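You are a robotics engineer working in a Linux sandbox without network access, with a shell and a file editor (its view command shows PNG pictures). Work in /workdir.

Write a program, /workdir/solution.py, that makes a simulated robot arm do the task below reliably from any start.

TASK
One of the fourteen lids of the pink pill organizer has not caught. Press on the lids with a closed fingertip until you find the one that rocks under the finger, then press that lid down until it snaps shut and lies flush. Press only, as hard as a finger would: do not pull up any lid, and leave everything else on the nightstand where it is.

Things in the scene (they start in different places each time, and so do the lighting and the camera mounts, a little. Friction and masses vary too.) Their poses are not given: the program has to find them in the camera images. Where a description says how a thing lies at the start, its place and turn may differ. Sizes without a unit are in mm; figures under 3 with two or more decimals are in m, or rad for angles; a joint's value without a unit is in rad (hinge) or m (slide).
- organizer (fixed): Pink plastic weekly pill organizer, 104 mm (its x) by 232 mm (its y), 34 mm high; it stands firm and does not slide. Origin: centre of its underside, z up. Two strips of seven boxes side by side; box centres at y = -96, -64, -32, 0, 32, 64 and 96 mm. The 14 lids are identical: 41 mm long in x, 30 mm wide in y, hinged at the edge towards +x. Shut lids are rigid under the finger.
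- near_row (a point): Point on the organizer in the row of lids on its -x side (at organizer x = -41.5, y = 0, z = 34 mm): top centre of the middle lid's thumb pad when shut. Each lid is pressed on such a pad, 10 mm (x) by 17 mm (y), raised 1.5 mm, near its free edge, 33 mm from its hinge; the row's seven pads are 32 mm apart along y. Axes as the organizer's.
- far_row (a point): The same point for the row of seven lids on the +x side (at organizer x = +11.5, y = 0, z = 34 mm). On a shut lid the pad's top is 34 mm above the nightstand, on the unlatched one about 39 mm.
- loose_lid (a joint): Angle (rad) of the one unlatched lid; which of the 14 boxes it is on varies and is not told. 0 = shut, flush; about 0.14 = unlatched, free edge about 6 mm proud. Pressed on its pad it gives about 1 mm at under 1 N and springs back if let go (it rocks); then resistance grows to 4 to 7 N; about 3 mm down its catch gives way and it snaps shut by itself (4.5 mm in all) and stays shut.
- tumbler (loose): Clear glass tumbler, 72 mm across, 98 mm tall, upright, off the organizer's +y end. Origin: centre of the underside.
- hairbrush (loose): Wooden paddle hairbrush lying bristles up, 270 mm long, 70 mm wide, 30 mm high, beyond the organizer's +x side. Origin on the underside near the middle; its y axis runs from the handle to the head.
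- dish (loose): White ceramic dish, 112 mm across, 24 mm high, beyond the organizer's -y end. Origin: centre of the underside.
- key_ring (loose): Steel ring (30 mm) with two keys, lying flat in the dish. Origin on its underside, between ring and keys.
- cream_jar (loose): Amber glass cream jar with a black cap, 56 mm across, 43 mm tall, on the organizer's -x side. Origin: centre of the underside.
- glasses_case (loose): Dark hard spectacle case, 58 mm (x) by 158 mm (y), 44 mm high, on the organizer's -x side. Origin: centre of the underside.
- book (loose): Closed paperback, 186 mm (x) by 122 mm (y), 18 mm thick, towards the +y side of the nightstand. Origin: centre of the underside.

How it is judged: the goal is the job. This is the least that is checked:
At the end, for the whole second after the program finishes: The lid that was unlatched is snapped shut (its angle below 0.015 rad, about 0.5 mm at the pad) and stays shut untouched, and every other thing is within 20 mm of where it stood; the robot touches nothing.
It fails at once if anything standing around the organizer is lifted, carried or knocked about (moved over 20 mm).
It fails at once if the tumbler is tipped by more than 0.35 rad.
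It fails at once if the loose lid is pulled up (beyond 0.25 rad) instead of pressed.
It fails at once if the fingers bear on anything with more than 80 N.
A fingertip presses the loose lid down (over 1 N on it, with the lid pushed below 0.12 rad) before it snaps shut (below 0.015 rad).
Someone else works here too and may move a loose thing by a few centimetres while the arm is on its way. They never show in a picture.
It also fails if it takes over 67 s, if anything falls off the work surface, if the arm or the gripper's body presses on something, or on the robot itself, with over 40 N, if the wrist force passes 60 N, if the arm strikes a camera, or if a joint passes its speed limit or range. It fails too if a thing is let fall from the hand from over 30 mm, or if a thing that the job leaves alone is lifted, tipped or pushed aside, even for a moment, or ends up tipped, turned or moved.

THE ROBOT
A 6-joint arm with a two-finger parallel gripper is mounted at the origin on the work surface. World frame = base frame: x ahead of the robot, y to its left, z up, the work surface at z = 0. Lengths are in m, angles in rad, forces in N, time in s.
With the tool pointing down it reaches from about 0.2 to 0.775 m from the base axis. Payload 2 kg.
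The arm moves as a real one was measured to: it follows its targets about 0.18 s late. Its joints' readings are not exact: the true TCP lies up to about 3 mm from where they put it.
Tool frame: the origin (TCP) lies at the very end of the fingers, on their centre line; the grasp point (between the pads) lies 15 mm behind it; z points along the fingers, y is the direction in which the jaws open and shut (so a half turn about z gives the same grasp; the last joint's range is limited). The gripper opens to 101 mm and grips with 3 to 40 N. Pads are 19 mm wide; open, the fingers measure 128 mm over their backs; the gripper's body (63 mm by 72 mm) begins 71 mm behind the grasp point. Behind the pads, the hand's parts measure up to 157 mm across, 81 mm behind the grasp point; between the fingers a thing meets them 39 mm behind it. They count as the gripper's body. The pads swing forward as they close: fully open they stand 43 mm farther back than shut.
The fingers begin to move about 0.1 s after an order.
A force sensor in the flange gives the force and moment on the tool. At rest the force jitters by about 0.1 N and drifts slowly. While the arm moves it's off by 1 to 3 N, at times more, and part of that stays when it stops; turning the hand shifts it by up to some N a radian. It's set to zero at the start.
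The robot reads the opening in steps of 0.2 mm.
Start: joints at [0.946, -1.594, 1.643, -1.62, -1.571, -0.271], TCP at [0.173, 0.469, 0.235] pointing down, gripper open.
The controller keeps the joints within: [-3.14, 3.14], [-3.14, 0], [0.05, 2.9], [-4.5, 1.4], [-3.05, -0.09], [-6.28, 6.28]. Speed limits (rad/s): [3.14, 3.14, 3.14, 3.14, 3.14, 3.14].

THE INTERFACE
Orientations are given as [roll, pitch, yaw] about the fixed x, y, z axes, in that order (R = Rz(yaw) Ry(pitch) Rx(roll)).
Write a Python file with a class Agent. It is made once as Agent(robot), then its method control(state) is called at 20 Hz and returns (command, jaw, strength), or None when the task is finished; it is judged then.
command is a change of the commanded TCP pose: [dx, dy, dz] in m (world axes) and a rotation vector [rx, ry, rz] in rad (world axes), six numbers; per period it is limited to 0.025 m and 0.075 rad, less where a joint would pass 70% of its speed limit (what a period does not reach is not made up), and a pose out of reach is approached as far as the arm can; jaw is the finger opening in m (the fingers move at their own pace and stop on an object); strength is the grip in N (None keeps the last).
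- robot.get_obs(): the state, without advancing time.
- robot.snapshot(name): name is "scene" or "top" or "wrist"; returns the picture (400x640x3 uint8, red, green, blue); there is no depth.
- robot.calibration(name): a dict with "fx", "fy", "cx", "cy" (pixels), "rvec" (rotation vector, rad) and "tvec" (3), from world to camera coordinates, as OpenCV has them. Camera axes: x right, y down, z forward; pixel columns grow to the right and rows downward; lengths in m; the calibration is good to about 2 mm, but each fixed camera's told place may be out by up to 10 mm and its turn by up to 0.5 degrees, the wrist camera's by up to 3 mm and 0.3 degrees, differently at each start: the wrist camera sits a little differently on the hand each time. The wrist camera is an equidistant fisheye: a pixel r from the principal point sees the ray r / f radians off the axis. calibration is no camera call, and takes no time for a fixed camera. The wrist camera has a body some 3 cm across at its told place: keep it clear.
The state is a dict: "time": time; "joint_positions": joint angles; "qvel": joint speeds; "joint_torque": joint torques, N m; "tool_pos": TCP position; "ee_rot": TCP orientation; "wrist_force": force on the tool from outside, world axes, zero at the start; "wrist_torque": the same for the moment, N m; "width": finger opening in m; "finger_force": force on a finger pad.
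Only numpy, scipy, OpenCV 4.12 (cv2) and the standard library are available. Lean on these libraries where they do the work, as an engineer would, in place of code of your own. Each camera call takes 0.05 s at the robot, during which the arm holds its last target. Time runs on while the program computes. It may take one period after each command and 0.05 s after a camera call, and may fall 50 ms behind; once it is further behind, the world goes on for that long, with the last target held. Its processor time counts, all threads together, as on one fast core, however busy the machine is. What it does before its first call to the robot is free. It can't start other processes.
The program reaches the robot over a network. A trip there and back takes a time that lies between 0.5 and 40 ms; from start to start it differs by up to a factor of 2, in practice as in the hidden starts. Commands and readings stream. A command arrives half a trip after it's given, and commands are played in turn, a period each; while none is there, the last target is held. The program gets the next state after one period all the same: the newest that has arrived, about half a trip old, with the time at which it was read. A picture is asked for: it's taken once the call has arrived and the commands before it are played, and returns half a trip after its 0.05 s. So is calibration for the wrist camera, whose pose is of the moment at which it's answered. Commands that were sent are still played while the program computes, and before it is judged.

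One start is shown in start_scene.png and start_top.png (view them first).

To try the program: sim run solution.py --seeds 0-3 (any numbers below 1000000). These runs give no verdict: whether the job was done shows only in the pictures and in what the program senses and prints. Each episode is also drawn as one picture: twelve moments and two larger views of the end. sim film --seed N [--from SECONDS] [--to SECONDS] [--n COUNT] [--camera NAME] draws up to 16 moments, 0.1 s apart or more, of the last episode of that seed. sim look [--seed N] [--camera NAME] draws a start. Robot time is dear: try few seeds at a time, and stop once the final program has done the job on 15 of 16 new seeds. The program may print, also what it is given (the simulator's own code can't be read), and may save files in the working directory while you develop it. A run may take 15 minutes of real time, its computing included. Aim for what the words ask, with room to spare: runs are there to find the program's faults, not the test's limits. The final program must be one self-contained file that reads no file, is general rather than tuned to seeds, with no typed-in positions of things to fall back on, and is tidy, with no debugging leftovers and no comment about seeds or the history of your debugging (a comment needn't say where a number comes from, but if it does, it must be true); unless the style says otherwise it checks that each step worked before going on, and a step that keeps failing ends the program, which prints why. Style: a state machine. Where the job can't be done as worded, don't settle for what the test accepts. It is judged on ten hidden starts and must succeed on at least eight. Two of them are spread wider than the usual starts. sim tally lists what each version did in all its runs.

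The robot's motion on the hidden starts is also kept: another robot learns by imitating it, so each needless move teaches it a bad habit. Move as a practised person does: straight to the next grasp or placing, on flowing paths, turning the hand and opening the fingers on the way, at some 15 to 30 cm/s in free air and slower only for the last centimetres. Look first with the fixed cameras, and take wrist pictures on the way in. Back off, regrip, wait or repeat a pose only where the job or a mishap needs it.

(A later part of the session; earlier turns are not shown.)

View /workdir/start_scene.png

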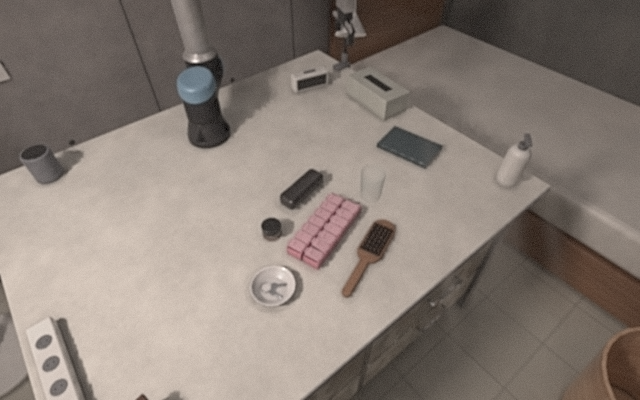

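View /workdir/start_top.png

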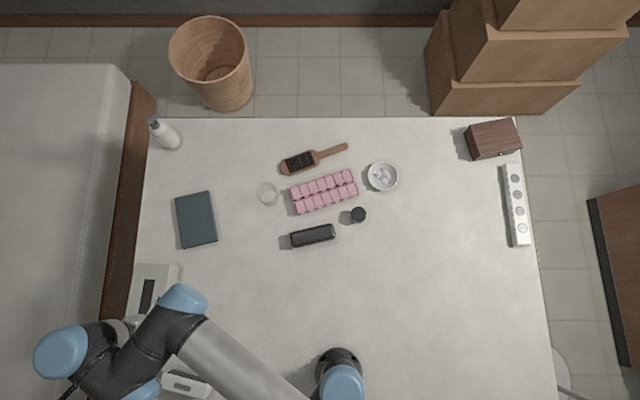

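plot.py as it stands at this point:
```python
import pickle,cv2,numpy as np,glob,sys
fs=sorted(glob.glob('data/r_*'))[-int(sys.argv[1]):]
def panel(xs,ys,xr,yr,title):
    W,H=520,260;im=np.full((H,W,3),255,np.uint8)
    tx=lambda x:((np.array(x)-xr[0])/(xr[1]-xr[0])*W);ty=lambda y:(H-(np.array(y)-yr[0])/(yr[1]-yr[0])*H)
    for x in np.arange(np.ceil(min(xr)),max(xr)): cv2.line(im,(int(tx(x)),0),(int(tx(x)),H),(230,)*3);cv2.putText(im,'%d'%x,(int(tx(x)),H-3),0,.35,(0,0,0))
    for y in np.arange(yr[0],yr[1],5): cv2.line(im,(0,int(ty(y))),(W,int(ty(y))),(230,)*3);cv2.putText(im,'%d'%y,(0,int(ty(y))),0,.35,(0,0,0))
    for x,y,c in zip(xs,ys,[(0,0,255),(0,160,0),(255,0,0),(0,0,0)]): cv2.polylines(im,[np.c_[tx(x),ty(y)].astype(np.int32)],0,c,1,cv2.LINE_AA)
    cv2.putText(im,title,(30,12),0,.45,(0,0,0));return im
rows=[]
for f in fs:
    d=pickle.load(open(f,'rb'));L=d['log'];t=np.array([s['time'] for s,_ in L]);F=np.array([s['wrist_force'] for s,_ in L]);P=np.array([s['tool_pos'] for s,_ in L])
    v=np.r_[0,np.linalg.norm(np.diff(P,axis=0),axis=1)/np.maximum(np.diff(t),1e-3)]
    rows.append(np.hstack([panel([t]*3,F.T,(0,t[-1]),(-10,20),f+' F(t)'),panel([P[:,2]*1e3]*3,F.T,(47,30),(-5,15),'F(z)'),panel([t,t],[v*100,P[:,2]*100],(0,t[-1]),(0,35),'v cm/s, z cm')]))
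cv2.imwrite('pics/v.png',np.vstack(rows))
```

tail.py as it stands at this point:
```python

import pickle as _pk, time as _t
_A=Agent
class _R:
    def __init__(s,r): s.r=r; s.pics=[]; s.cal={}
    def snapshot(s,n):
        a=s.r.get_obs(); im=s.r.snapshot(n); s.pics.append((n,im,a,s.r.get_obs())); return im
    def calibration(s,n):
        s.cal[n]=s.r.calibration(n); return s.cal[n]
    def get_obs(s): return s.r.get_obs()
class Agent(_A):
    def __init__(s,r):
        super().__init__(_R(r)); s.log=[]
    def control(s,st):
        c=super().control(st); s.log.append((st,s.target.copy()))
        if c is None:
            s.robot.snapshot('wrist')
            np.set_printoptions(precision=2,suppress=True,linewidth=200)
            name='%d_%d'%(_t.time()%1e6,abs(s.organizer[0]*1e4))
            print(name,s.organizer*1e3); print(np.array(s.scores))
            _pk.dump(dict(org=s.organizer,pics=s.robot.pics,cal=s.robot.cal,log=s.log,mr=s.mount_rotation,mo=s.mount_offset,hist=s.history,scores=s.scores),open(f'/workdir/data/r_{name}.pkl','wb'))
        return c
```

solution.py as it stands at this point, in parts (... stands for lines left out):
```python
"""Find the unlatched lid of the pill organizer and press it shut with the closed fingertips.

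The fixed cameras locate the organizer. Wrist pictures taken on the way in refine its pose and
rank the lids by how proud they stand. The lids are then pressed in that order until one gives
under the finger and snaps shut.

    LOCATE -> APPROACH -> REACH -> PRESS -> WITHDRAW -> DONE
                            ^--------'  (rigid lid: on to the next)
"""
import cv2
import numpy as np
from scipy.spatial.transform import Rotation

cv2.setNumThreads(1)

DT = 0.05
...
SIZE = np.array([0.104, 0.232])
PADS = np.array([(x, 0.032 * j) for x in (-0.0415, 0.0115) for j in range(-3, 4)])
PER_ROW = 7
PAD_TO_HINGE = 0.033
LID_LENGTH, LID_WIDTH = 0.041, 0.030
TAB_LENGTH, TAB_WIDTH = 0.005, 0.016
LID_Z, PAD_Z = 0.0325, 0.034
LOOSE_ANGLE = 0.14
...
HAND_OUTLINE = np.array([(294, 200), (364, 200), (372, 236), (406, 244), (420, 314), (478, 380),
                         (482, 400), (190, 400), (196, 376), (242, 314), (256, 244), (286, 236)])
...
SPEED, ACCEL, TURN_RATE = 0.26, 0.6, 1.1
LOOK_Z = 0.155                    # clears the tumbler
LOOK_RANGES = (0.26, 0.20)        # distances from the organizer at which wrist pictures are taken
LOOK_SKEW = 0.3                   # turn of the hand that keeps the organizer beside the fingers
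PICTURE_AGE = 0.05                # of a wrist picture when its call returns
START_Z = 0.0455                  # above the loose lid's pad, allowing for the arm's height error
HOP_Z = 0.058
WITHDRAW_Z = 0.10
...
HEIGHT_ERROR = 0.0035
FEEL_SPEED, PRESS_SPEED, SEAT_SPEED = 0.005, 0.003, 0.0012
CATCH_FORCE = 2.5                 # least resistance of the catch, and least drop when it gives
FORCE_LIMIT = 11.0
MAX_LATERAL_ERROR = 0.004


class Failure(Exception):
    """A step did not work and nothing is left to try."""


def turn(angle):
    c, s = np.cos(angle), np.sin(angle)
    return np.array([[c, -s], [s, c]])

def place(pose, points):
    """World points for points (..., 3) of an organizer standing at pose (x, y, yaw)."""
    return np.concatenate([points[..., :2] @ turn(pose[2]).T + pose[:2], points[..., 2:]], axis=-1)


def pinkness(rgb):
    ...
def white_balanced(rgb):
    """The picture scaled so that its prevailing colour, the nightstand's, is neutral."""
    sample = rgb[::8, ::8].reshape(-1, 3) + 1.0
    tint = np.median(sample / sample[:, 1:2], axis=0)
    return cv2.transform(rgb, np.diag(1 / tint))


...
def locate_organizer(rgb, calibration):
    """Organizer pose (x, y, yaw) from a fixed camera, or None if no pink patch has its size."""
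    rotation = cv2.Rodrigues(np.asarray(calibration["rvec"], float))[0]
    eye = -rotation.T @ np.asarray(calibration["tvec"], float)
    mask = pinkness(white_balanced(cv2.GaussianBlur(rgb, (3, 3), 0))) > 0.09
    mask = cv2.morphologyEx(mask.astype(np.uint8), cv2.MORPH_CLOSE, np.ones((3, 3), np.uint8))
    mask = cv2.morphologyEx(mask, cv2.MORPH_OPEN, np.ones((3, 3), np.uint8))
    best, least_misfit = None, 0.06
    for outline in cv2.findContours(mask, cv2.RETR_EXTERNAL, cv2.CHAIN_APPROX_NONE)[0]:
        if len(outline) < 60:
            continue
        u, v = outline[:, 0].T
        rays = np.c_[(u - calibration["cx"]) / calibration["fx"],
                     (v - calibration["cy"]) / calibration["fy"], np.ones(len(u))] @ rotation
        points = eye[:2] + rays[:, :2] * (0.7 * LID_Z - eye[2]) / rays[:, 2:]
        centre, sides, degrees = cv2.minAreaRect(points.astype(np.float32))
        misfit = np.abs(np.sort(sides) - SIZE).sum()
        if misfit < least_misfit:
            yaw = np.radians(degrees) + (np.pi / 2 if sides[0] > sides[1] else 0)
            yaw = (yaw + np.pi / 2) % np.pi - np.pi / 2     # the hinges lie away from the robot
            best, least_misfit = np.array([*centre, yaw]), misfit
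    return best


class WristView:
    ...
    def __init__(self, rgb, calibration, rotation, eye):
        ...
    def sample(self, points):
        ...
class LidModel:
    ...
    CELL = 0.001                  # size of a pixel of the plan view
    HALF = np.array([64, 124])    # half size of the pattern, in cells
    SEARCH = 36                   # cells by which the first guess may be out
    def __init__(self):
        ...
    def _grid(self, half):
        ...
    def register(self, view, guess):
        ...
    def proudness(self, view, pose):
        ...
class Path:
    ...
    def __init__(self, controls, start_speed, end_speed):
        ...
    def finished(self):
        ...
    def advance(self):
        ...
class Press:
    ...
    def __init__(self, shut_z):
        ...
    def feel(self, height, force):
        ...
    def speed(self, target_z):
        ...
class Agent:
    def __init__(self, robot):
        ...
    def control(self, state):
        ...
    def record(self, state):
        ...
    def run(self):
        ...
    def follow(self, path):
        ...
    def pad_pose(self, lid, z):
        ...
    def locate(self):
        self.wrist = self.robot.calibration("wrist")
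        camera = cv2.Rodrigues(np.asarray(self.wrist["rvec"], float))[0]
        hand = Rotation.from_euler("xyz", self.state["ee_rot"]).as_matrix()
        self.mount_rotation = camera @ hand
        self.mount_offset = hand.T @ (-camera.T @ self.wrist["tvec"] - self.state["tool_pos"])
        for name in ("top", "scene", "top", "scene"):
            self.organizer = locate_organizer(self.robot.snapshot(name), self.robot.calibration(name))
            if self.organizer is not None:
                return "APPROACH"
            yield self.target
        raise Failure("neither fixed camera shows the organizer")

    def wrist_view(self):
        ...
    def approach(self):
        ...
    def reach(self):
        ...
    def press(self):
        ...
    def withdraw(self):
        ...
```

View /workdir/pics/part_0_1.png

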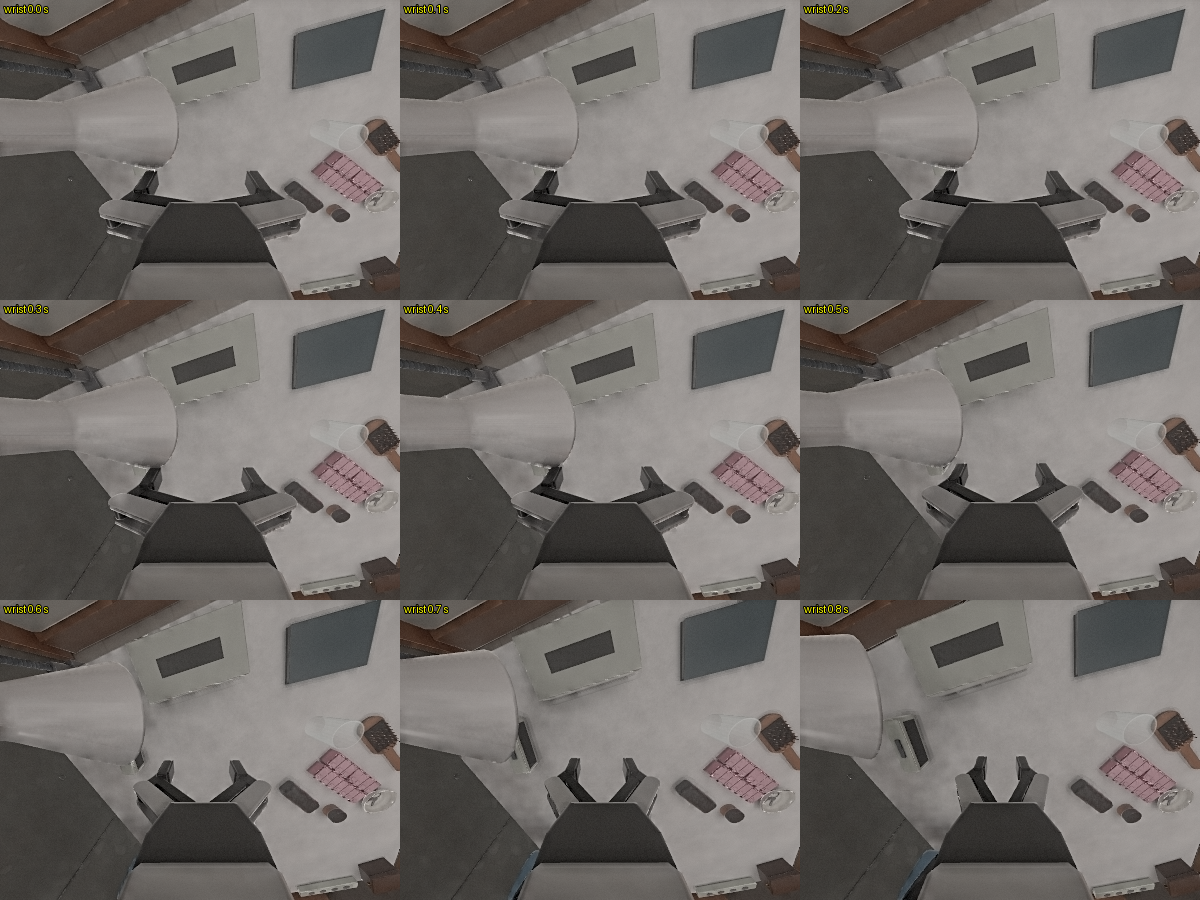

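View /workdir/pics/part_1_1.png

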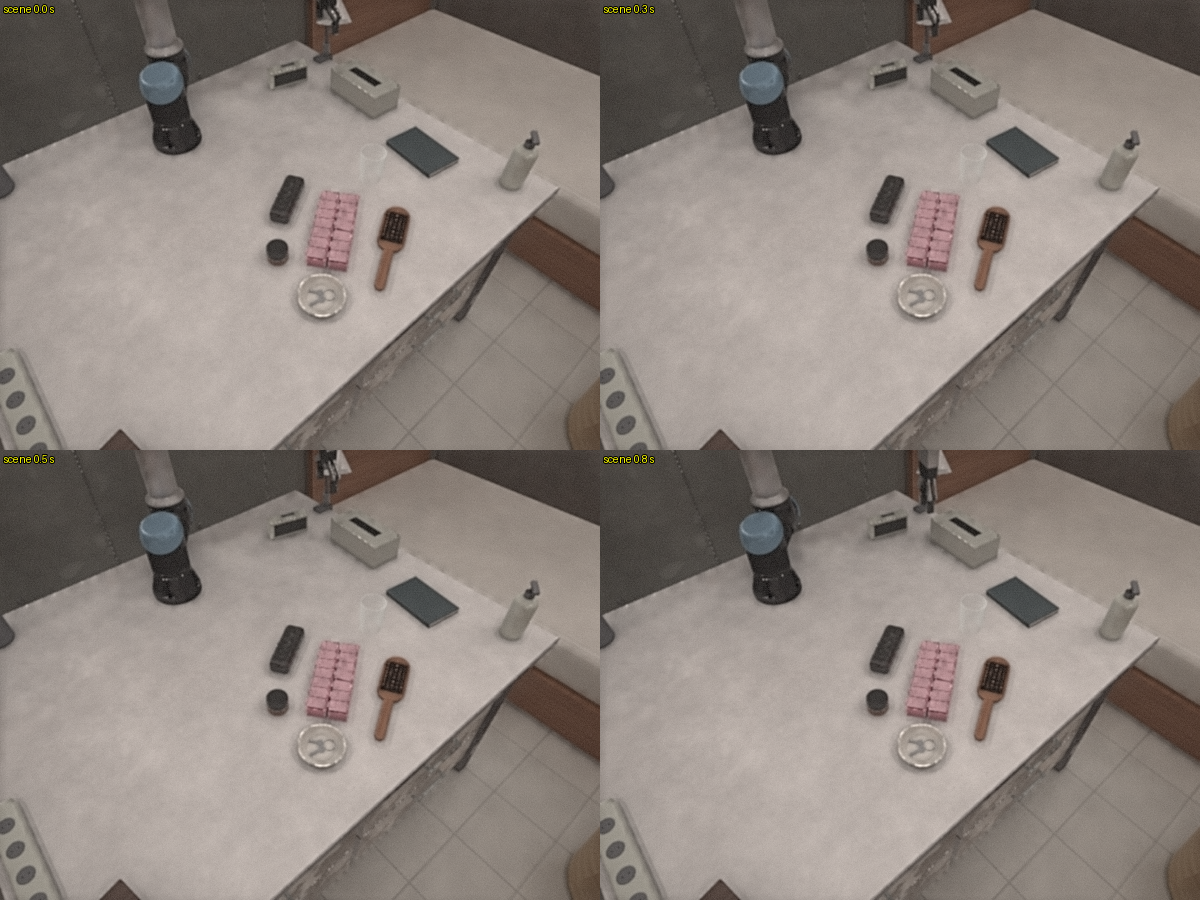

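```bash
cd /workdir; cat > v4.py <<'E'
import pickle,cv2,numpy as np,glob,time
from solution import *
from scipy.interpolate import CubicSpline
M=LidModel();np.set_printoptions(precision=3,suppress=True,linewidth=200)
for f in sorted(glob.glob('data/p_*')):
    org,pics,log=pickle.load(open(f,'rb'));g=locate_organizer(pics[0][1],pics[0][2])
    for n,im,c,st in pics[2:4]:
        R=cv2.Rodrigues(c['rvec'])[0];print(f,'rest',M.register(WristView(im,c,R,-R.T@c['tvec']),g)*1e3)
    print('rigid at',[round(s['tool_pos'][2]*1e3,2) for s,_,_ in log[-120:] if s['wrist_force'][2]>3][:1])
for f in sorted(glob.glob('data/r_*')):
    d=pickle.load(open(f,'rb'));H=np.array(d['hist']);print(f)
    for n,im,a,b in d['pics'][1:3]:
        print(' t',a['time'],b['time'],H[np.abs(H[:,0]-b['time'])<.2,0])
        for age in(0,.025,.05,.075):
            p=np.array([np.interp(b['time']-age,H[:,0],x) for x in H.T[1:]]);h=Rotation.from_euler('xyz',[np.pi,0,p[3]]).as_matrix()
            print('  ',age,M.register(WristView(im,d['cal']['wrist'],d['mr']@h.T,p[:3]+h@d['mo']),d['org'])*1e3,np.array(M.debug[3:]))
E
python3 v4.py
```

```text
data/p_5058.pkl rest [504.521 -46.4   137.194]
data/p_5058.pkl rest [505.282 -46.667 135.486]
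rigid at [np.float64(34.98)]
data/p_5905.pkl rest [602.449 112.406 646.981]
data/p_5905.pkl rest [603.112 112.557 650.583]
rigid at [np.float64(35.29)]
data/p_6544.pkl rest [ 654.053  -68.283 -648.367]
data/p_6544.pkl rest [ 655.135  -68.647 -649.106]
rigid at [np.float64(35.67)]
data/r_215487_6014.pkl
 t 1.65 1.7333 [1.55  1.6   1.65  1.733 1.783 1.833 1.883 1.933]
   0 [609.895 105.394 657.384] [0.876 0.988]
   0.025 [605.179 108.726 658.524] [0.877 0.991]
   0.05 [600.791 112.316 658.005] [0.878 0.993]
   0.075 [596.075 115.646 658.499] [0.876 0.995]
 t 1.9833 2.0667 [1.883 1.933 1.983 2.067 2.117 2.167 2.217]
   0 [610.256 105.264 657.038] [0.886 0.996]
   0.025 [605.983 108.725 656.681] [0.885 0.997]
   0.05 [601.373 111.938 656.584] [0.885 0.998]
   0.075 [597.063 115.35  656.966] [0.886 0.999]
data/r_215488_6545.pkl
 t 2.3417 2.4167 [2.242 2.292 2.342 2.417 2.467 2.517 2.567 2.617]
   0 [ 661.798  -76.753 -651.187] [0.787 0.995]
   0.025 [ 657.89   -72.205 -649.991] [0.786 0.997]
   0.05 [ 653.944  -67.675 -648.712] [0.787 0.999]
   0.075 [ 650.044  -63.125 -647.645] [0.787 1.001]
 t 2.6167 2.6917 [2.517 2.567 2.617 2.692 2.742 2.792 2.842]
   0 [ 661.682  -76.162 -650.503] [0.856 0.998]
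   0.025 [ 658.096  -72.197 -649.519] [0.857 0.999]
   0.05 [ 654.522  -68.228 -649.077] [0.857 0.999]
   0.075 [ 650.982  -64.281 -648.84 ] [0.859 1.   ]
data/r_215490_5409.pkl
 t 1.6833 1.7583 [1.583 1.633 1.683 1.758 1.808 1.858 1.908 1.958]
   0 [548.532  56.547 359.667] [0.913 0.992]
   0.025 [544.396  60.547 359.082] [0.913 0.994]
   0.05 [540.328  64.598 359.376] [0.914 0.997]
   0.075 [536.227  68.62  359.502] [0.913 0.999]
 t 1.9583 2.0333 [1.858 1.908 1.958 2.033 2.083 2.133 2.183 2.233]
   0 [548.826  57.43  359.808] [0.923 0.997]
   0.025 [544.889  60.868 359.352] [0.924 0.998]
   0.05 [540.961  64.299 359.186] [0.924 0.999]
   0.075 [537.005  67.752 359.549] [0.923 1.   ]
data/r_215492_5046.pkl
 t 1.9333 2.0 [1.833 1.883 1.933 2.    2.05  2.1   2.15 ]
   0 [509.332 -57.002 138.915] [0.902 0.99 ]
   0.025 [505.834 -52.434 138.778] [0.903 0.993]
   0.05 [502.312 -47.87  139.071] [0.903 0.995]
   0.075 [498.834 -43.323 138.549] [0.902 0.997]
 t 2.25 2.325 [2.15  2.2   2.25  2.325 2.375 2.425 2.475 2.525]
   0 [512.579 -57.293 143.012] [0.91  0.995]
   0.025 [508.657 -53.253 141.503] [0.91  0.996]
   0.05 [504.606 -49.247 142.556] [0.91  0.997]
   0.075 [500.641 -45.196 142.197] [0.91  0.998]
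```

```bash
cd /workdir; cat > solution.py <<'E'
"""Find the unlatched lid of the pill organizer and press it shut with the closed fingertips.

A fixed camera locates the organizer. Wrist pictures taken on the way in refine its pose and rank
the lids by how proud they stand. The lids are pressed in that order until one gives under the
finger, snaps, and is then rigid.

    LOCATE -> APPROACH -> REACH -> PRESS -> WITHDRAW -> DONE
                                    ^  |
                                  NEXT_LID   (this lid did not snap)
"""
import cv2
import numpy as np
from scipy.signal import find_peaks
from scipy.spatial.transform import Rotation

cv2.setNumThreads(1)

DT = 0.05
LAST_PRESS_TIME = 60.0            # no press is begun later than this

# The organizer, in its own frame.
SIZE = np.array([0.104, 0.232])
PADS = np.array([(x, 0.032 * j) for x in (-0.0415, 0.0115) for j in range(-3, 4)])
PER_ROW = 7
PAD_TO_HINGE = 0.033
LID_LENGTH, LID_WIDTH = 0.041, 0.030
TAB_LENGTH, TAB_WIDTH = 0.005, 0.016
LID_Z = 0.0325
LOOSE_ANGLE = 0.14

# Looking.
PINK = 0.07                       # least pinkness of the organizer
PICTURE_AGE = 0.05                # of a wrist picture when its call returns
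LOOK_RANGES = (0.24, 0.19, 0.15)  # distances from the organizer at which pictures may be taken
LOOK_SKEW = 0.3                   # turn of the hand that keeps the organizer beside the fingers
CLEAR_LEAD = 0.4                  # lead of the proudest lid that makes more pictures needless
HAND_OUTLINE = np.array([(294, 200), (364, 200), (372, 236), (406, 244), (420, 314), (478, 380),
                         (482, 400), (190, 400), (196, 376), (242, 314), (256, 244), (286, 236)])

# Free motion.
SPEED, ACCEL, TURN_RATE = 0.26, 0.6, 1.1
OPEN, SHUT, GRIP = 0.101, 0.0, 20.0
LEAVE_DISTANCE = 0.04             # travelled before the fingers swing shut, to clear the lamp
LOOK_Z = 0.155                    # clears the tumbler
HOP_Z = 0.06
WITHDRAW_Z = 0.10

# Pressing. Heights are the arm's readings.
SHUT_Z, SHUT_Z_DOUBT = 0.035, 0.0035   # at which the fingertips meet a shut lid
RUN_UP = 0.0075                   # a press begins this far above a shut lid, clear of a loose one
FEEL_SPEED, SEAT_SPEED = 0.005, 0.002
RIGID_FORCE, RIGID_TRAVEL = 3.5, 0.00025   # a rigid lid: this much more force within this travel
CATCH_FORCE = 2.2                 # least rise and fall of the force as the catch gives way
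CATCH_HEIGHTS = (0.001, 0.005)    # above the shut lid, between which the catch resists most
FORCE_LIMIT = 12.0
AIM_TOLERANCE = 0.006


class Failure(Exception):
    """A step did not work and nothing is left to try."""


def turn(angle):
    c, s = np.cos(angle), np.sin(angle)
    return np.array([[c, -s], [s, c]])


def place(pose, points):
    """World points for points (..., 3) of an organizer standing at pose (x, y, yaw)."""
    return np.concatenate([points[..., :2] @ turn(pose[2]).T + pose[:2], points[..., 2:]], axis=-1)


# ---------------------------------------------------------------------------------------- vision

def white_balanced(rgb):
    """The picture scaled so that its prevailing colour, the nightstand's, is neutral."""
    sample = rgb[::8, ::8].reshape(-1, 3) + 1.0
    tint = np.median(sample / sample[:, 1:2], axis=0)
    return cv2.transform(rgb, np.diag(1 / tint))


def pink_mask(rgb):
    """Where red exceeds green, and the hue is not the orange of wood."""
    r, g, b = cv2.split(cv2.blur(rgb, (3, 3)).astype(np.float32))
    return ((r - g > PINK * (r + 10)) & (g - b < 0.3 * (r - g))).astype(np.uint8)


def locate_organizer(rgb, calibration):
    """Organizer pose (x, y, yaw) from a fixed camera, or None if no pink patch has its size."""
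    rotation = cv2.Rodrigues(np.asarray(calibration["rvec"], float))[0]
    eye = -rotation.T @ np.asarray(calibration["tvec"], float)
    mask = pink_mask(white_balanced(rgb))
    for operation in (cv2.MORPH_CLOSE, cv2.MORPH_OPEN):
        mask = cv2.morphologyEx(mask, operation, np.ones((3, 3), np.uint8))
    best, least_misfit = None, 0.08
    for outline in cv2.findContours(mask, cv2.RETR_EXTERNAL, cv2.CHAIN_APPROX_NONE)[0]:
        u, v = outline[:, 0].T
        rays = np.c_[(u - calibration["cx"]) / calibration["fx"],
                     (v - calibration["cy"]) / calibration["fy"], np.ones(len(u))] @ rotation
        points = eye[:2] + rays[:, :2] * (LID_Z / 2 - eye[2]) / rays[:, 2:]
        centre, sides, degrees = cv2.minAreaRect(points.astype(np.float32))
        misfit = np.abs(np.sort(sides) - SIZE).sum()
        if misfit < least_misfit:
            yaw = np.radians(degrees) + (np.pi / 2 if sides[0] > sides[1] else 0)
            yaw = (yaw + np.pi / 2) % np.pi - np.pi / 2     # the hinges lie away from the robot
            best, least_misfit = np.array([*centre, yaw]), misfit
    return best


class WristView:
    """A fisheye picture with the camera's pose, to be sampled at world points."""

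    def __init__(self, rgb, intrinsics, rotation, eye):
        self.rgb, self.intrinsics = white_balanced(rgb), intrinsics
        self.rotation, self.eye = rotation, eye
        self.clear = cv2.fillPoly(np.ones(rgb.shape[:2], np.uint8), [HAND_OUTLINE], 0)

    def sample(self, points):
        """Colours at a grid of world points, and where the picture shows them past the hand."""
        k = self.intrinsics
        x, y, z = cv2.split(((points - self.eye) @ self.rotation.T).astype(np.float32))
        radius = np.hypot(x, y) + np.float32(1e-9)
        gain = np.arctan2(radius, z) / radius
        u = (k["cx"] + k["fx"] * gain * x).astype(np.float32)
        v = (k["cy"] + k["fy"] * gain * y).astype(np.float32)
        return (cv2.remap(self.rgb, u, v, cv2.INTER_LINEAR),
                cv2.remap(self.clear, u, v, cv2.INTER_NEAREST))


class LidModel:
    """Matches the fourteen lids to wrist pictures."""

    CELL = 0.001                  # size of a pixel of the plan view
    HALF = np.array([64, 124])    # half size of the pattern, in cells
    SEARCH = 32                   # cells by which the first guess may be out

    def __init__(self):
        self.plan_points = self.grid(self.HALF + self.SEARCH)

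        # Plan view of the lids and their tabs, white on black.
        cells = self.grid(self.HALF)[..., :2]
        self.pattern = np.zeros(cells.shape[:2], np.float32)
        for pad_x, pad_y in PADS:
            edge = pad_x + PAD_TO_HINGE - LID_LENGTH
            for x, size in ((edge + LID_LENGTH / 2, (LID_LENGTH, LID_WIDTH)),
                            (edge - TAB_LENGTH / 2, (TAB_LENGTH, TAB_WIDTH))):
                inside = (np.array(size) / 2 - np.abs(cells - (x, pad_y))) / self.CELL
                self.pattern += np.clip(inside + 0.5, 0, 1).prod(axis=-1)

        # The free end of every lid (edges, tab and thumb pad), first shut, then raised.
        along, across = np.meshgrid(np.arange(22, 49) * self.CELL, np.arange(-17, 18) * self.CELL)
        self.patch_shape = along.shape
        self.patch_points = np.concatenate([
            np.dstack([pad_x + PAD_TO_HINGE - along * np.cos(angle), pad_y + across,
                       LID_Z + along * np.sin(angle)])
            for angle in (0, LOOSE_ANGLE) for pad_x, pad_y in PADS])

    def grid(self, half):
        x, y = np.meshgrid(*(np.arange(-n, n + 1) * self.CELL for n in half))
        return np.dstack([x, y, np.full_like(x, LID_Z)])

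    def register(self, view, guess):
        """The organizer's pose, or None if it is not found. Corrects the view's scale as well."""
        rgb, clear = view.sample(place(guess, self.plan_points))
        green = rgb[..., 1].astype(np.float32) * pink_mask(rgb)
        level = cv2.blur(cv2.dilate(cv2.blur(green, (3, 3)), np.ones((17, 17))), (5, 5))
        lids = np.clip((green / (level + 1) - 0.6) / 0.35, 0, 1)
        lids[clear == 0] = 0.5
        corner = cv2.minMaxLoc(cv2.matchTemplate(lids, self.pattern, cv2.TM_CCOEFF_NORMED))[3]
        warp = np.float32([[1, 0, corner[0]], [0, 1, corner[1]]])
        try:
            for blur in (9, 3):
                match, warp = cv2.findTransformECC(self.pattern, lids, warp, cv2.MOTION_AFFINE,
                                                   (cv2.TERM_CRITERIA_COUNT, 6, 0), clear, blur)
        except cv2.error:
            return None
        scale = np.hypot(*warp[:, 1])
        if match < 0.6 or abs(scale - 1) > 0.04:
            return None
        shift = (warp @ [*self.HALF, 1] - self.HALF - self.SEARCH) * self.CELL
        centre = np.r_[guess[:2] + turn(guess[2]) @ shift, LID_Z]
        view.eye = centre + (view.eye - centre) / scale
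        return np.r_[centre[:2], guess[2] + np.arctan2(-warp[0, 1], warp[1, 1])]

    def proudness(self, view, pose):
        """Per lid, how much more it resembles its neighbours if taken as raised than as shut.

        Positive for a raised lid, negative for a shut one, NaN where the picture does not tell.
        """
        rgb, clear = view.sample(place(pose, self.patch_points))
        patches = np.log(rgb[..., 1].astype(np.float32) + 20).reshape(-1, *self.patch_shape)
        edges = np.array([cv2.GaussianBlur(p, (0, 0), 0.7) - cv2.GaussianBlur(p, (0, 0), 3)
                          for p in patches]).reshape(2, len(PADS), -1)
        shut, raised = edges / (np.linalg.norm(edges, axis=2, keepdims=True) + 1e-6)
        seen = np.flatnonzero(clear.reshape(2, len(PADS), -1).mean(axis=(0, 2)) > 0.95)
        score = np.full(len(PADS), np.nan)
        for lid in seen:
            row = seen[(seen // PER_ROW == lid // PER_ROW) & (seen != lid)]
            if len(row) >= 3:
                typical = np.median(shut[row[np.argsort(np.abs(row - lid))[:4]]], axis=0)
                score[lid] = (raised[lid] - shut[lid]) @ typical / (np.linalg.norm(typical) + 1e-6)
        return score


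# ------------------------------------------------------------------------------ motion and touch

def bezier(controls, start_speed=0.0, end_speed=0.0):
    """Hand poses (x, y, z, yaw), one per period, along a Bezier curve within the speed limits."""
    u = np.linspace(0, 1, 200)[:, None]
    points = np.array(controls, float)[:, None, :]
    while len(points) > 1:
        points = (1 - u) * points[:-1] + u * points[1:]
    points = points[0]
    steps = np.diff(points, axis=0)
    length = np.linalg.norm(steps[:, :3], axis=1) + 1e-9
    bend = np.linalg.norm(np.gradient(steps[:, :3] / length[:, None], axis=0), axis=1)
    limit = np.minimum(TURN_RATE * length / (np.abs(steps[:, 3]) + 1e-9),
                       np.sqrt(ACCEL * length / (bend + 1e-9)))
    speed = np.r_[start_speed, np.minimum(limit[1:], SPEED), end_speed]
    for i in range(len(length)):
        speed[i + 1] = min(speed[i + 1], np.sqrt(speed[i] ** 2 + 2 * ACCEL * length[i]))
    for i in reversed(range(len(length))):
        speed[i] = min(speed[i], np.sqrt(speed[i + 1] ** 2 + 2 * ACCEL * length[i]))
    times = np.r_[0, np.cumsum(2 * length / (speed[:-1] + speed[1:]))]
    ticks = np.arange(DT, times[-1] + DT, DT)
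    return np.column_stack([np.interp(ticks, times, axis) for axis in points.T])


class Touch:
    """Force against height during one press. Only changes of force count: the sensor drifts."""

    def __init__(self):
        self.heights, self.forces = np.empty(0), np.empty(0)

    def add(self, state):
        self.heights = np.append(self.heights, state["tool_pos"][2])
        self.forces = np.append(self.forces, state["wrist_force"][2])

    def rise_over(self, travel):
        return self.forces[-1] - self.forces[self.heights <= self.heights[-1] + travel].min()

    def stopped(self):
        """The finger bears on something that no longer gives."""
        return self.rise_over(RIGID_TRAVEL) > RIGID_FORCE or self.rise_over(RUN_UP) > FORCE_LIMIT

    def snapped(self):
        """On the way to the stop, the lid resisted and then gave way."""
        peaks = find_peaks(self.forces, prominence=CATCH_FORCE, width=3)[0]
        above = self.heights[peaks] - self.heights[-1]
        return bool(np.any((above > CATCH_HEIGHTS[0]) & (above < CATCH_HEIGHTS[1])))


# --------------------------------------------------------------------------------- state machine

class Agent:
    """Each state is a generator: it yields one hand pose per period and returns the next state."""

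    def __init__(self, robot):
        self.model = LidModel()
        self.robot = robot
        self.machine = self.run()
        self.state = None
        self.track = []                       # readings (time, x, y, z, yaw)
        self.target = None                    # commanded hand pose (x, y, z, yaw)
        self.velocity = np.zeros(4)
        self.jaw = OPEN
        self.wrist_camera = None              # calibration, and rotation and offset on the hand
        self.organizer = None                 # pose (x, y, yaw)
        self.scores = []                      # proudness of the lids, per wrist picture
        self.queue = []                       # lids still to press, likeliest first
        self.stops = {}                       # height at which each lid stopped the finger
        self.shut_z, self.shut_z_doubt = SHUT_Z, SHUT_Z_DOUBT

    def control(self, state):
        self.record(state)
        if self.target is None:
            self.target = self.track[-1][1:]
        goal = next(self.machine, None)
        if goal is None:
            return None
        step, self.target = goal - self.target, goal
        self.velocity = step / DT
        return np.r_[step[:3], 0, 0, step[3]], self.jaw, GRIP

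    def run(self):
        states = {"LOCATE": self.locate, "APPROACH": self.approach, "REACH": self.reach,
                  "PRESS": self.press, "NEXT_LID": self.next_lid, "WITHDRAW": self.withdraw}
        name = "LOCATE"
        try:
            while name != "DONE":
                name = yield from states[name]()
        except Failure as failure:
            print(f"Gave up in {name}: {failure}.")
            if self.target[2] < WITHDRAW_Z:
                yield from self.withdraw()

    # States

    def locate(self):
        """Find the organizer with a fixed camera, and note how the wrist camera sits."""
        calibration = self.robot.calibration("wrist")
        camera = cv2.Rodrigues(np.asarray(calibration["rvec"], float))[0]
        hand = Rotation.from_euler("xyz", self.state["ee_rot"]).as_matrix()
        offset = hand.T @ (-camera.T @ calibration["tvec"] - self.state["tool_pos"])
        self.wrist_camera = calibration, camera @ hand, offset
        for name in ("top", "scene", "top", "scene"):
            self.organizer = locate_organizer(self.robot.snapshot(name), self.robot.calibration(name))
            if self.organizer is not None:
                return "APPROACH"
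            yield self.target
        raise Failure("neither fixed camera shows the organizer")

    def approach(self):
        """Head for the organizer, closing the fingers, until the wrist pictures rank its lids."""
        start, centre = self.target, self.organizer[:2]
        dx, dy = centre - start[:2]
        yaw = np.clip(np.arctan2(dy, dx) + np.pi / 2 + LOOK_SKEW, *sorted([start[3], self.press_yaw()]))
        inward = turn(yaw - np.pi / 2 - LOOK_SKEW)[:, 0]
        leave = start + np.array([dx, dy, 0, 0]) / 4          # level: the lamp is just below
        controls = [start, leave] + [np.r_[centre - d * inward, LOOK_Z, yaw] for d in (0.28, 0.08)]
        ranges = list(LOOK_RANGES)
        for pose in bezier(controls):
            position = self.state["tool_pos"][:2]
            if np.linalg.norm(position - start[:2]) > LEAVE_DISTANCE:
                self.jaw = SHUT
            if np.linalg.norm(position - centre) < ranges[0] and self.fingers_shut():
                ranges.pop(0)
                if self.look() or not ranges:
                    break
            yield pose
        else:
            yield from self.wait_for(self.fingers_shut, "the fingers do not close")
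            self.look()
        if not self.scores:
            raise Failure("the wrist pictures do not show the lids")
        self.queue = list(np.argsort(-self.mean_scores()))
        return "REACH"

    def reach(self):
        """Curve on to the likeliest lid, coming down on it from above."""
        goal = self.press_start(self.queue[0])
        above = np.r_[goal[:2], LOOK_Z - 0.02, goal[3]]
        yield from bezier([self.target, self.target + 0.15 * self.velocity, above, above, goal],
                          np.linalg.norm(self.velocity[:3]), FEEL_SPEED)
        return "PRESS"

    def press(self):
        """Press the lid until it is rigid under the finger, slowest where a shut lid may lie."""
        lid, touch = self.queue.pop(0), Touch()
        touch.add(self.state)
        while not touch.stopped():
            if self.target[2] < SHUT_Z - 2 * SHUT_Z_DOUBT:
                raise Failure(f"the finger met no lid at box {lid}")
            low = self.target[2] < self.shut_z + self.shut_z_doubt
            if low and np.linalg.norm(self.state["tool_pos"][:2] - self.target[:2]) > AIM_TOLERANCE:
                raise Failure(f"the arm does not reach lid {lid}")
            yield self.target - (0, 0, (SEAT_SPEED if low else FEEL_SPEED) * DT, 0)
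            touch.add(self.state)
        if touch.snapped():
            print(f"Lid {lid} gave under the finger, snapped shut and is now rigid.")
            return "WITHDRAW"
        self.note_stop(lid, touch.heights[-1])
        return "NEXT_LID"

    def next_lid(self):
        """Hop over to the next likeliest lid."""
        if not self.queue:
            raise Failure("no lid snapped under the finger")
        if self.state["time"] > LAST_PRESS_TIME:
            raise Failure("time ran out before a lid snapped")
        goal = self.press_start(self.queue[0])
        up, above = (np.r_[pose[:2], HOP_Z, pose[3]] for pose in (self.target, goal))
        yield from bezier([self.target, up, up, above, above, goal], end_speed=FEEL_SPEED)
        return "PRESS"

    def withdraw(self):
        """Lift the finger clear."""
        yield from bezier([self.target, np.r_[self.target[:2], WITHDRAW_Z, self.target[3]]])
        yield from self.wait_for(lambda: self.state["tool_pos"][2] > WITHDRAW_Z - 0.01,
                                 "the hand does not come clear")
        return "DONE"

    # Helpers

    def record(self, state):
        self.state = state
        yaw = state["ee_rot"][2]
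        if self.track:
            yaw = np.unwrap([self.track[-1][4], yaw])[1]
        self.track.append(np.r_[state["time"], state["tool_pos"], yaw])

    def wait_for(self, condition, complaint, seconds=1.5):
        for _ in range(round(seconds / DT)):
            if condition():
                return
            yield self.target
        raise Failure(complaint)

    def fingers_shut(self):
        return self.state["width"] < 0.003

    def press_yaw(self):
        """Hand yaw that lays the fingertips along a lid and keeps the hand narrow along the row."""
        return self.organizer[2] + np.pi / 2

    def press_start(self, lid):
        height = self.shut_z + self.shut_z_doubt + RUN_UP
        return np.r_[place(self.organizer, np.r_[PADS[lid], height]), self.press_yaw()]

    def look(self):
        """Take a wrist picture on the move. True once one lid clearly stands proud."""
        rgb = self.robot.snapshot("wrist")
        self.record(self.robot.get_obs())
        times, *axes = np.array(self.track[-4:]).T
        *position, yaw = (np.interp(times[-1] - PICTURE_AGE, times, axis) for axis in axes)
        hand = Rotation.from_euler("xyz", [np.pi, 0, yaw]).as_matrix()
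        calibration, rotation, offset = self.wrist_camera
        view = WristView(rgb, calibration, rotation @ hand.T, position + hand @ offset)
        pose = self.model.register(view, self.organizer)
        if pose is None:
            return False
        self.organizer = pose
        self.scores.append(self.model.proudness(view, pose))
        second, best = np.sort(self.mean_scores())[-2:]
        return best > 0 and best - second > CLEAR_LEAD

    def mean_scores(self):
        return np.ma.masked_invalid(self.scores).mean(axis=0).filled(0.0)

    def note_stop(self, lid, height):
        """Learn the height of shut lids. A lid that stopped well above it is tried once more."""
        self.stops.setdefault(lid, []).append(height)
        lowest = min(min(heights) for heights in self.stops.values())
        if len(self.stops) > 1:
            self.shut_z, self.shut_z_doubt = lowest, 0.001
        for other, heights in self.stops.items():
            if len(heights) == 1 and heights[0] > lowest + 0.002 and other not in self.queue:
                self.queue.insert(0, other)
E
sed -i "s/mr=s.mount_rotation,mo=s.mount_offset,hist=s.history/mr=s.wrist_camera[1],mo=s.wrist_camera[2],hist=s.track,stops=s.stops/; s/print(np.array(s.scores))/print(np.array(s.scores),{int(k):np.array(v)*1e3 for k,v in s.stops.items()},'minz',round(min(x['tool_pos'][2] for x,_ in s.log)*1e3,2))/" tail.py
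cat solution.py tail.py > dev.py
cat > wrong.py <<'E'

_B=Agent
class Agent(_B):
    def reach(s):
        b=s.queue[0]; n=[k for k in (b-1,b+1,(b+7)%14) if 0<=k<14 and (k//7==b//7 or k%7==b%7)]
        s.queue=n+[k for k in s.queue if k not in n]
        return (yield from super().reach())
E
cat dev.py wrong.py > dev_wrong.py
sim run dev.py --seeds 4-6; sim run dev_wrong.py --seeds 1; python3 plot.py 4
```

View /workdir/pics/v.png

```text
seed 4: ran (9.48 s)
  peaks (forces smoothed over 0.04 s; joint_speed as a share of its limit): {'wrist_N': 5.84, 'joint_speed': 0.32}
  printed:
    Lid 1 gave under the finger, snapped shut and is now rigid.
    215771_6039 [ 603.9  -144.86  283.43]
    [[-0.45  0.47 -0.94 -1.3  -1.33 -1.23 -1.13 -0.95 -1.01 -1.08 -1.17 -1.16 -1.13 -0.92]] {} minz 35.54
seed 5: ran (8.59 s)
  peaks (forces smoothed over 0.04 s; joint_speed as a share of its limit): {'wrist_N': 5.92, 'joint_speed': 0.19}
  printed:
    Lid 11 gave under the finger, snapped shut and is now rigid.
    215769_5393 [ 539.36   85.24 -151.21]
    [[-0.88 -1.21 -1.28 -1.27 -1.14 -1.01 -0.81 -0.94 -1.01 -1.02 -0.8   0.52 -0.74 -0.84]] {} minz 35.3
seed 6: ran (9.12 s)
  peaks (forces smoothed over 0.04 s; joint_speed as a share of its limit): {'wrist_N': 5.8, 'joint_speed': 0.23}
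  printed:
    Lid 12 gave under the finger, snapped shut and is now rigid.
    215769_5466 [ 546.64 -115.87 -414.48]
    [[-0.98 -1.09 -1.01 -1.05 -1.09 -0.93 -0.72 -0.86 -1.12 -1.11 -1.1  -0.95  0.55 -0.6 ]] {} minz 35.41
seed 4 drawn, picture: /workdir/pics/film_12_4.png
seed 5 drawn, picture: /workdir/pics/film_12_5.png
seed 6 drawn, picture: /workdir/pics/film_12_6.png
3 run
seed 1: ran (19.17 s)
  peaks (forces smoothed over 0.04 s; joint_speed as a share of its limit): {'wrist_N': 6.31, 'joint_speed': 0.43}
  printed:
    Lid 10 gave under the finger, snapped shut and is now rigid.
    215836_6010 [601.05 112.34 656.77]
    [[-0.86 -1.   -1.06 -1.16 -1.25 -1.16 -1.06 -0.91 -0.84 -0.72  0.78 -0.96 -0.98 -0.9 ]] {9: array([35.7]), 11: array([35.58]), 3: array([35.42])} minz 35.4
seed 1 drawn, picture: /workdir/pics/film_13_1.png
1 run
```

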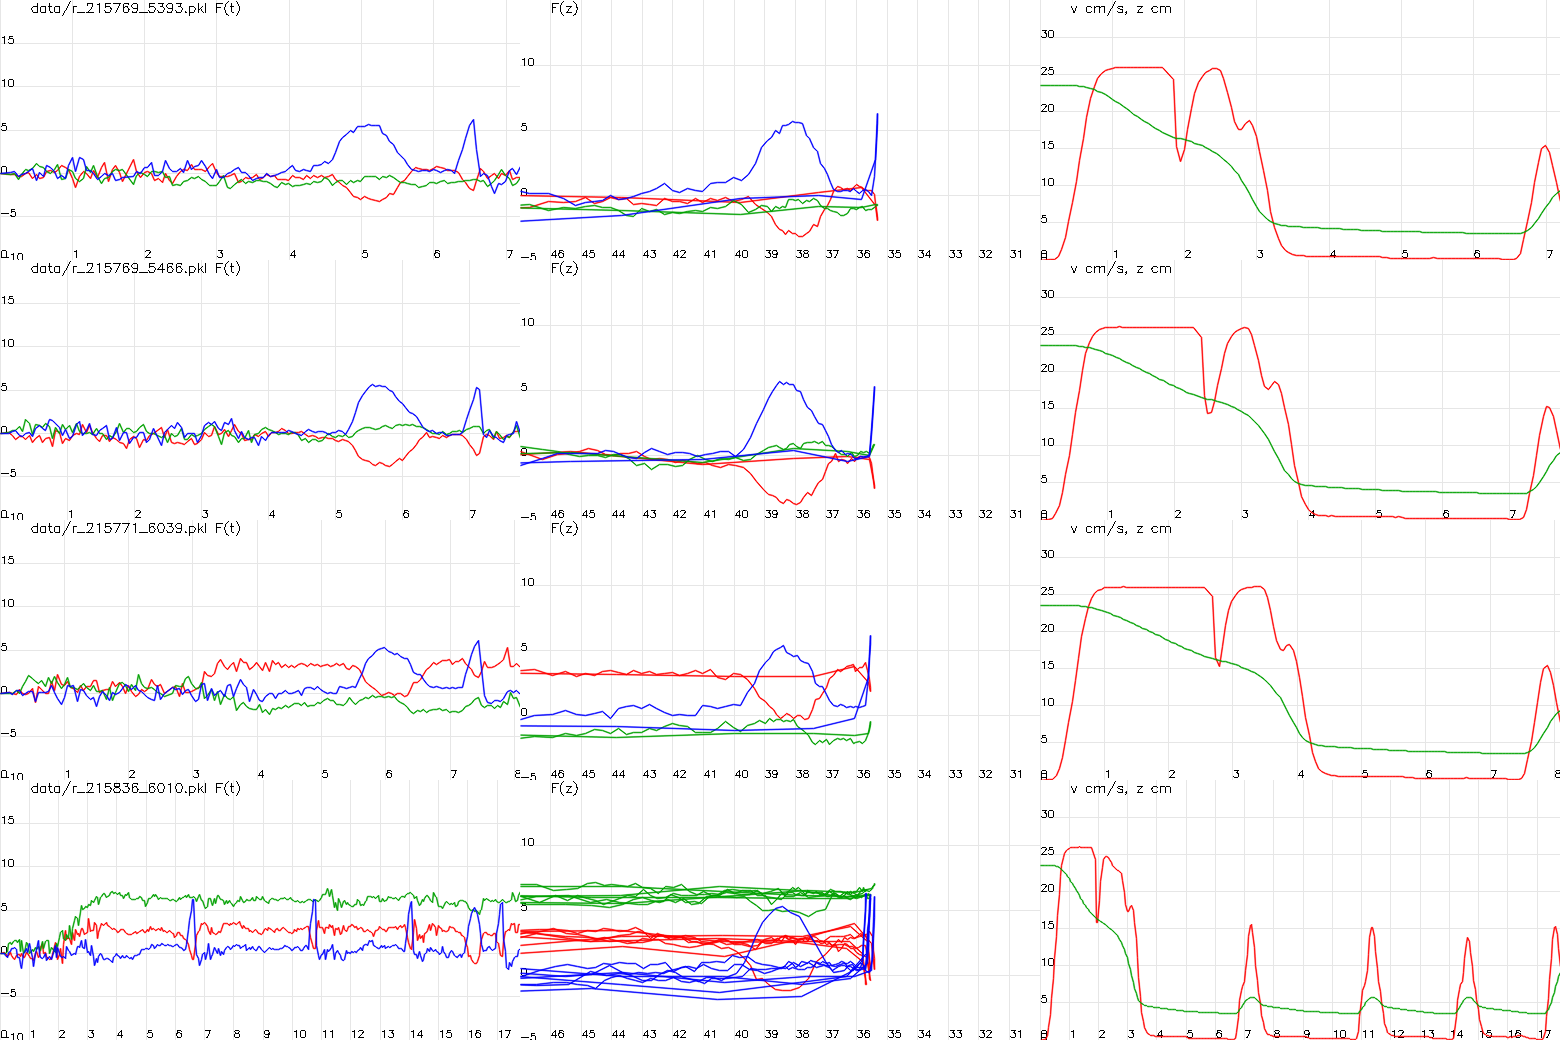

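```bash
cd /workdir; cat > marg.py <<'E'
import pickle,cv2,numpy as np,glob,sys
from solution import *
import solution
np.set_printoptions(precision=2,suppress=True,linewidth=200)
M=LidModel();tiles=[]
e=cv2.findTransformECC;last={}
def ecc(*a): r=e(*a);last['m']=r[0];last['s']=np.hypot(*r[1][:,1]);return r
cv2.findTransformECC=ecc
for f in sorted(glob.glob('data/r_*'))[-int(sys.argv[1]):]:
    d=pickle.load(open(f,'rb'));L=d['log'];tz=np.array([t[2] for _,t in L]);dz=np.r_[0,np.diff(tz)]
    creep=(np.abs(dz+.00025)<1e-7)|(np.abs(dz+.0001)<1e-7);idx=np.flatnonzero(creep);out=[]
    for seg in np.split(idx,np.flatnonzero(np.diff(idx)>1)+1):
        if len(seg)<10: continue
        T=Touch();r=[]
        for i in range(seg[0],seg[-1]+2): T.add(L[i][0]);r.append(T.rise_over(RIGID_TRAVEL))
        p,pr=find_peaks(T.forces,prominence=.3,width=3);o=np.argsort(-pr['prominences'])[:2]
        out.append('stop %.2f prom %s at %s soft-rise %.1f'%(T.heights[-1]*1e3,pr['prominences'][o],(T.heights[p[o]]-T.heights[-1])*1e3,np.max(np.array(r)[T.heights>T.heights[-1]+.0008])))
    H=np.array(d['hist']);res=[]
    for n,im,a,b in [p for p in d['pics'] if p[0]=='wrist']:
        p=np.array([np.interp(b['time']-.05,H[:,0],x) for x in H.T[1:]]);h=Rotation.from_euler('xyz',[np.pi,0,p[3]]).as_matrix()
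        v=WristView(im,d['cal']['wrist'],d['mr']@h.T,p[:3]+h@d['mo'])
        if not res:
            M.register(v,d['org']);rgb=v.sample(place(d['org'],M.grid(M.HALF)))[0].astype(float)[M.pattern>.9];pk=(rgb[:,0]-rgb[:,1])/(rgb[:,0]+10)
            res=['ecc %.2f scale %.3f pink %s hue %.2f'%(last['m'],last['s'],np.percentile(pk,[2,50]),np.median((rgb[:,1]-rgb[:,2])/(rgb[:,0]-rgb[:,1]+1e-3)))]
    g=locate_organizer(d['pics'][0][1],d['cal']['top'])
    s=np.sort(np.nan_to_num(d['scores'][0]))
    print(f[7:],'top err',(g-d['org'])*1e3,res[0],'score',s[-2:],'npics',len(d['scores']),'\n    ',' | '.join(out))
    tiles.append(cv2.convertScaleAbs(im[0:330,190:480,::-1],alpha=1.3))
while len(tiles)%4: tiles.append(tiles[0]*0)
cv2.imwrite('pics/ends.png',np.vstack([np.hstack(tiles[i:i+4]) for i in range(0,len(tiles),4)]))
E
python3 marg.py 8
```

View /workdir/pics/film_12_4.png

View /workdir/pics/ends.png

```text
215487_6014.pkl top err [-7.53 10.65 -5.44] ecc 0.88 scale 0.993 pink [0.13 0.16] hue -0.27 score [-0.74  0.77] npics 2 
     stop 38.72 prom [0.59] at [5.3] soft-rise 0.1
215488_6545.pkl top err [ 3.79  2.29 -2.22] ecc 0.79 scale 0.999 pink [0.05 0.13] hue -0.50 score [-0.61  0.41] npics 2 
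     stop 38.80 prom [1.04] at [9.99] soft-rise 1.7
215490_5409.pkl top err [ 1.49 -4.86  7.19] ecc 0.91 scale 0.997 pink [0.12 0.15] hue -0.44 score [-0.8   0.69] npics 2 
     stop 38.62 prom [0.81] at [7.42] soft-rise 0.3
215492_5046.pkl top err [ 3.08  4.62 -7.35] ecc 0.90 scale 0.995 pink [0.12 0.15] hue -0.29 score [-0.77  0.54] npics 2 
     stop 38.54 prom [0.94 0.72] at [2.4  5.72] soft-rise 0.5
215769_5393.pkl top err [ 0.58 -1.28  1.06] ecc 0.89 scale 0.989 pink [0.14 0.16] hue -0.37 score [-0.74  0.52] npics 1 
     stop 35.34 prom [5.74 1.15] at [ 2.77 12.32] soft-rise 1.2
215769_5466.pkl top err [-1.54  0.78 13.49] ecc 0.90 scale 1.003 pink [0.08 0.13] hue -0.29 score [-0.6   0.55] npics 1 
     stop 35.43 prom [5.91 0.61] at [3.08 8.78] soft-rise 1.1
215771_6039.pkl top err [-7.24 -0.28 -9.91] ecc 0.90 scale 0.989 pink [0.1  0.13] hue -0.35 score [-0.45  0.47] npics 1 
     stop 35.58 prom [4.74 0.88] at [2.81 7.2 ] soft-rise 1.1
215836_6010.pkl top err [-7.09 10.33 -6.1 ] ecc 0.88 scale 0.995 pink [0.13 0.16] hue -0.27 score [-0.72  0.78] npics 1 
     stop 35.70 prom [0.83 0.62] at [1.79 8.05] soft-rise 0.6 | stop 35.58 prom [0.86 0.64] at [6.66 1.71] soft-rise 0.4 | stop 35.42 prom [1.33 0.52] at [4.63 0.77] soft-rise 0.7 | stop 35.58 prom [5.1] at [2.83] soft-rise 1.2
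```

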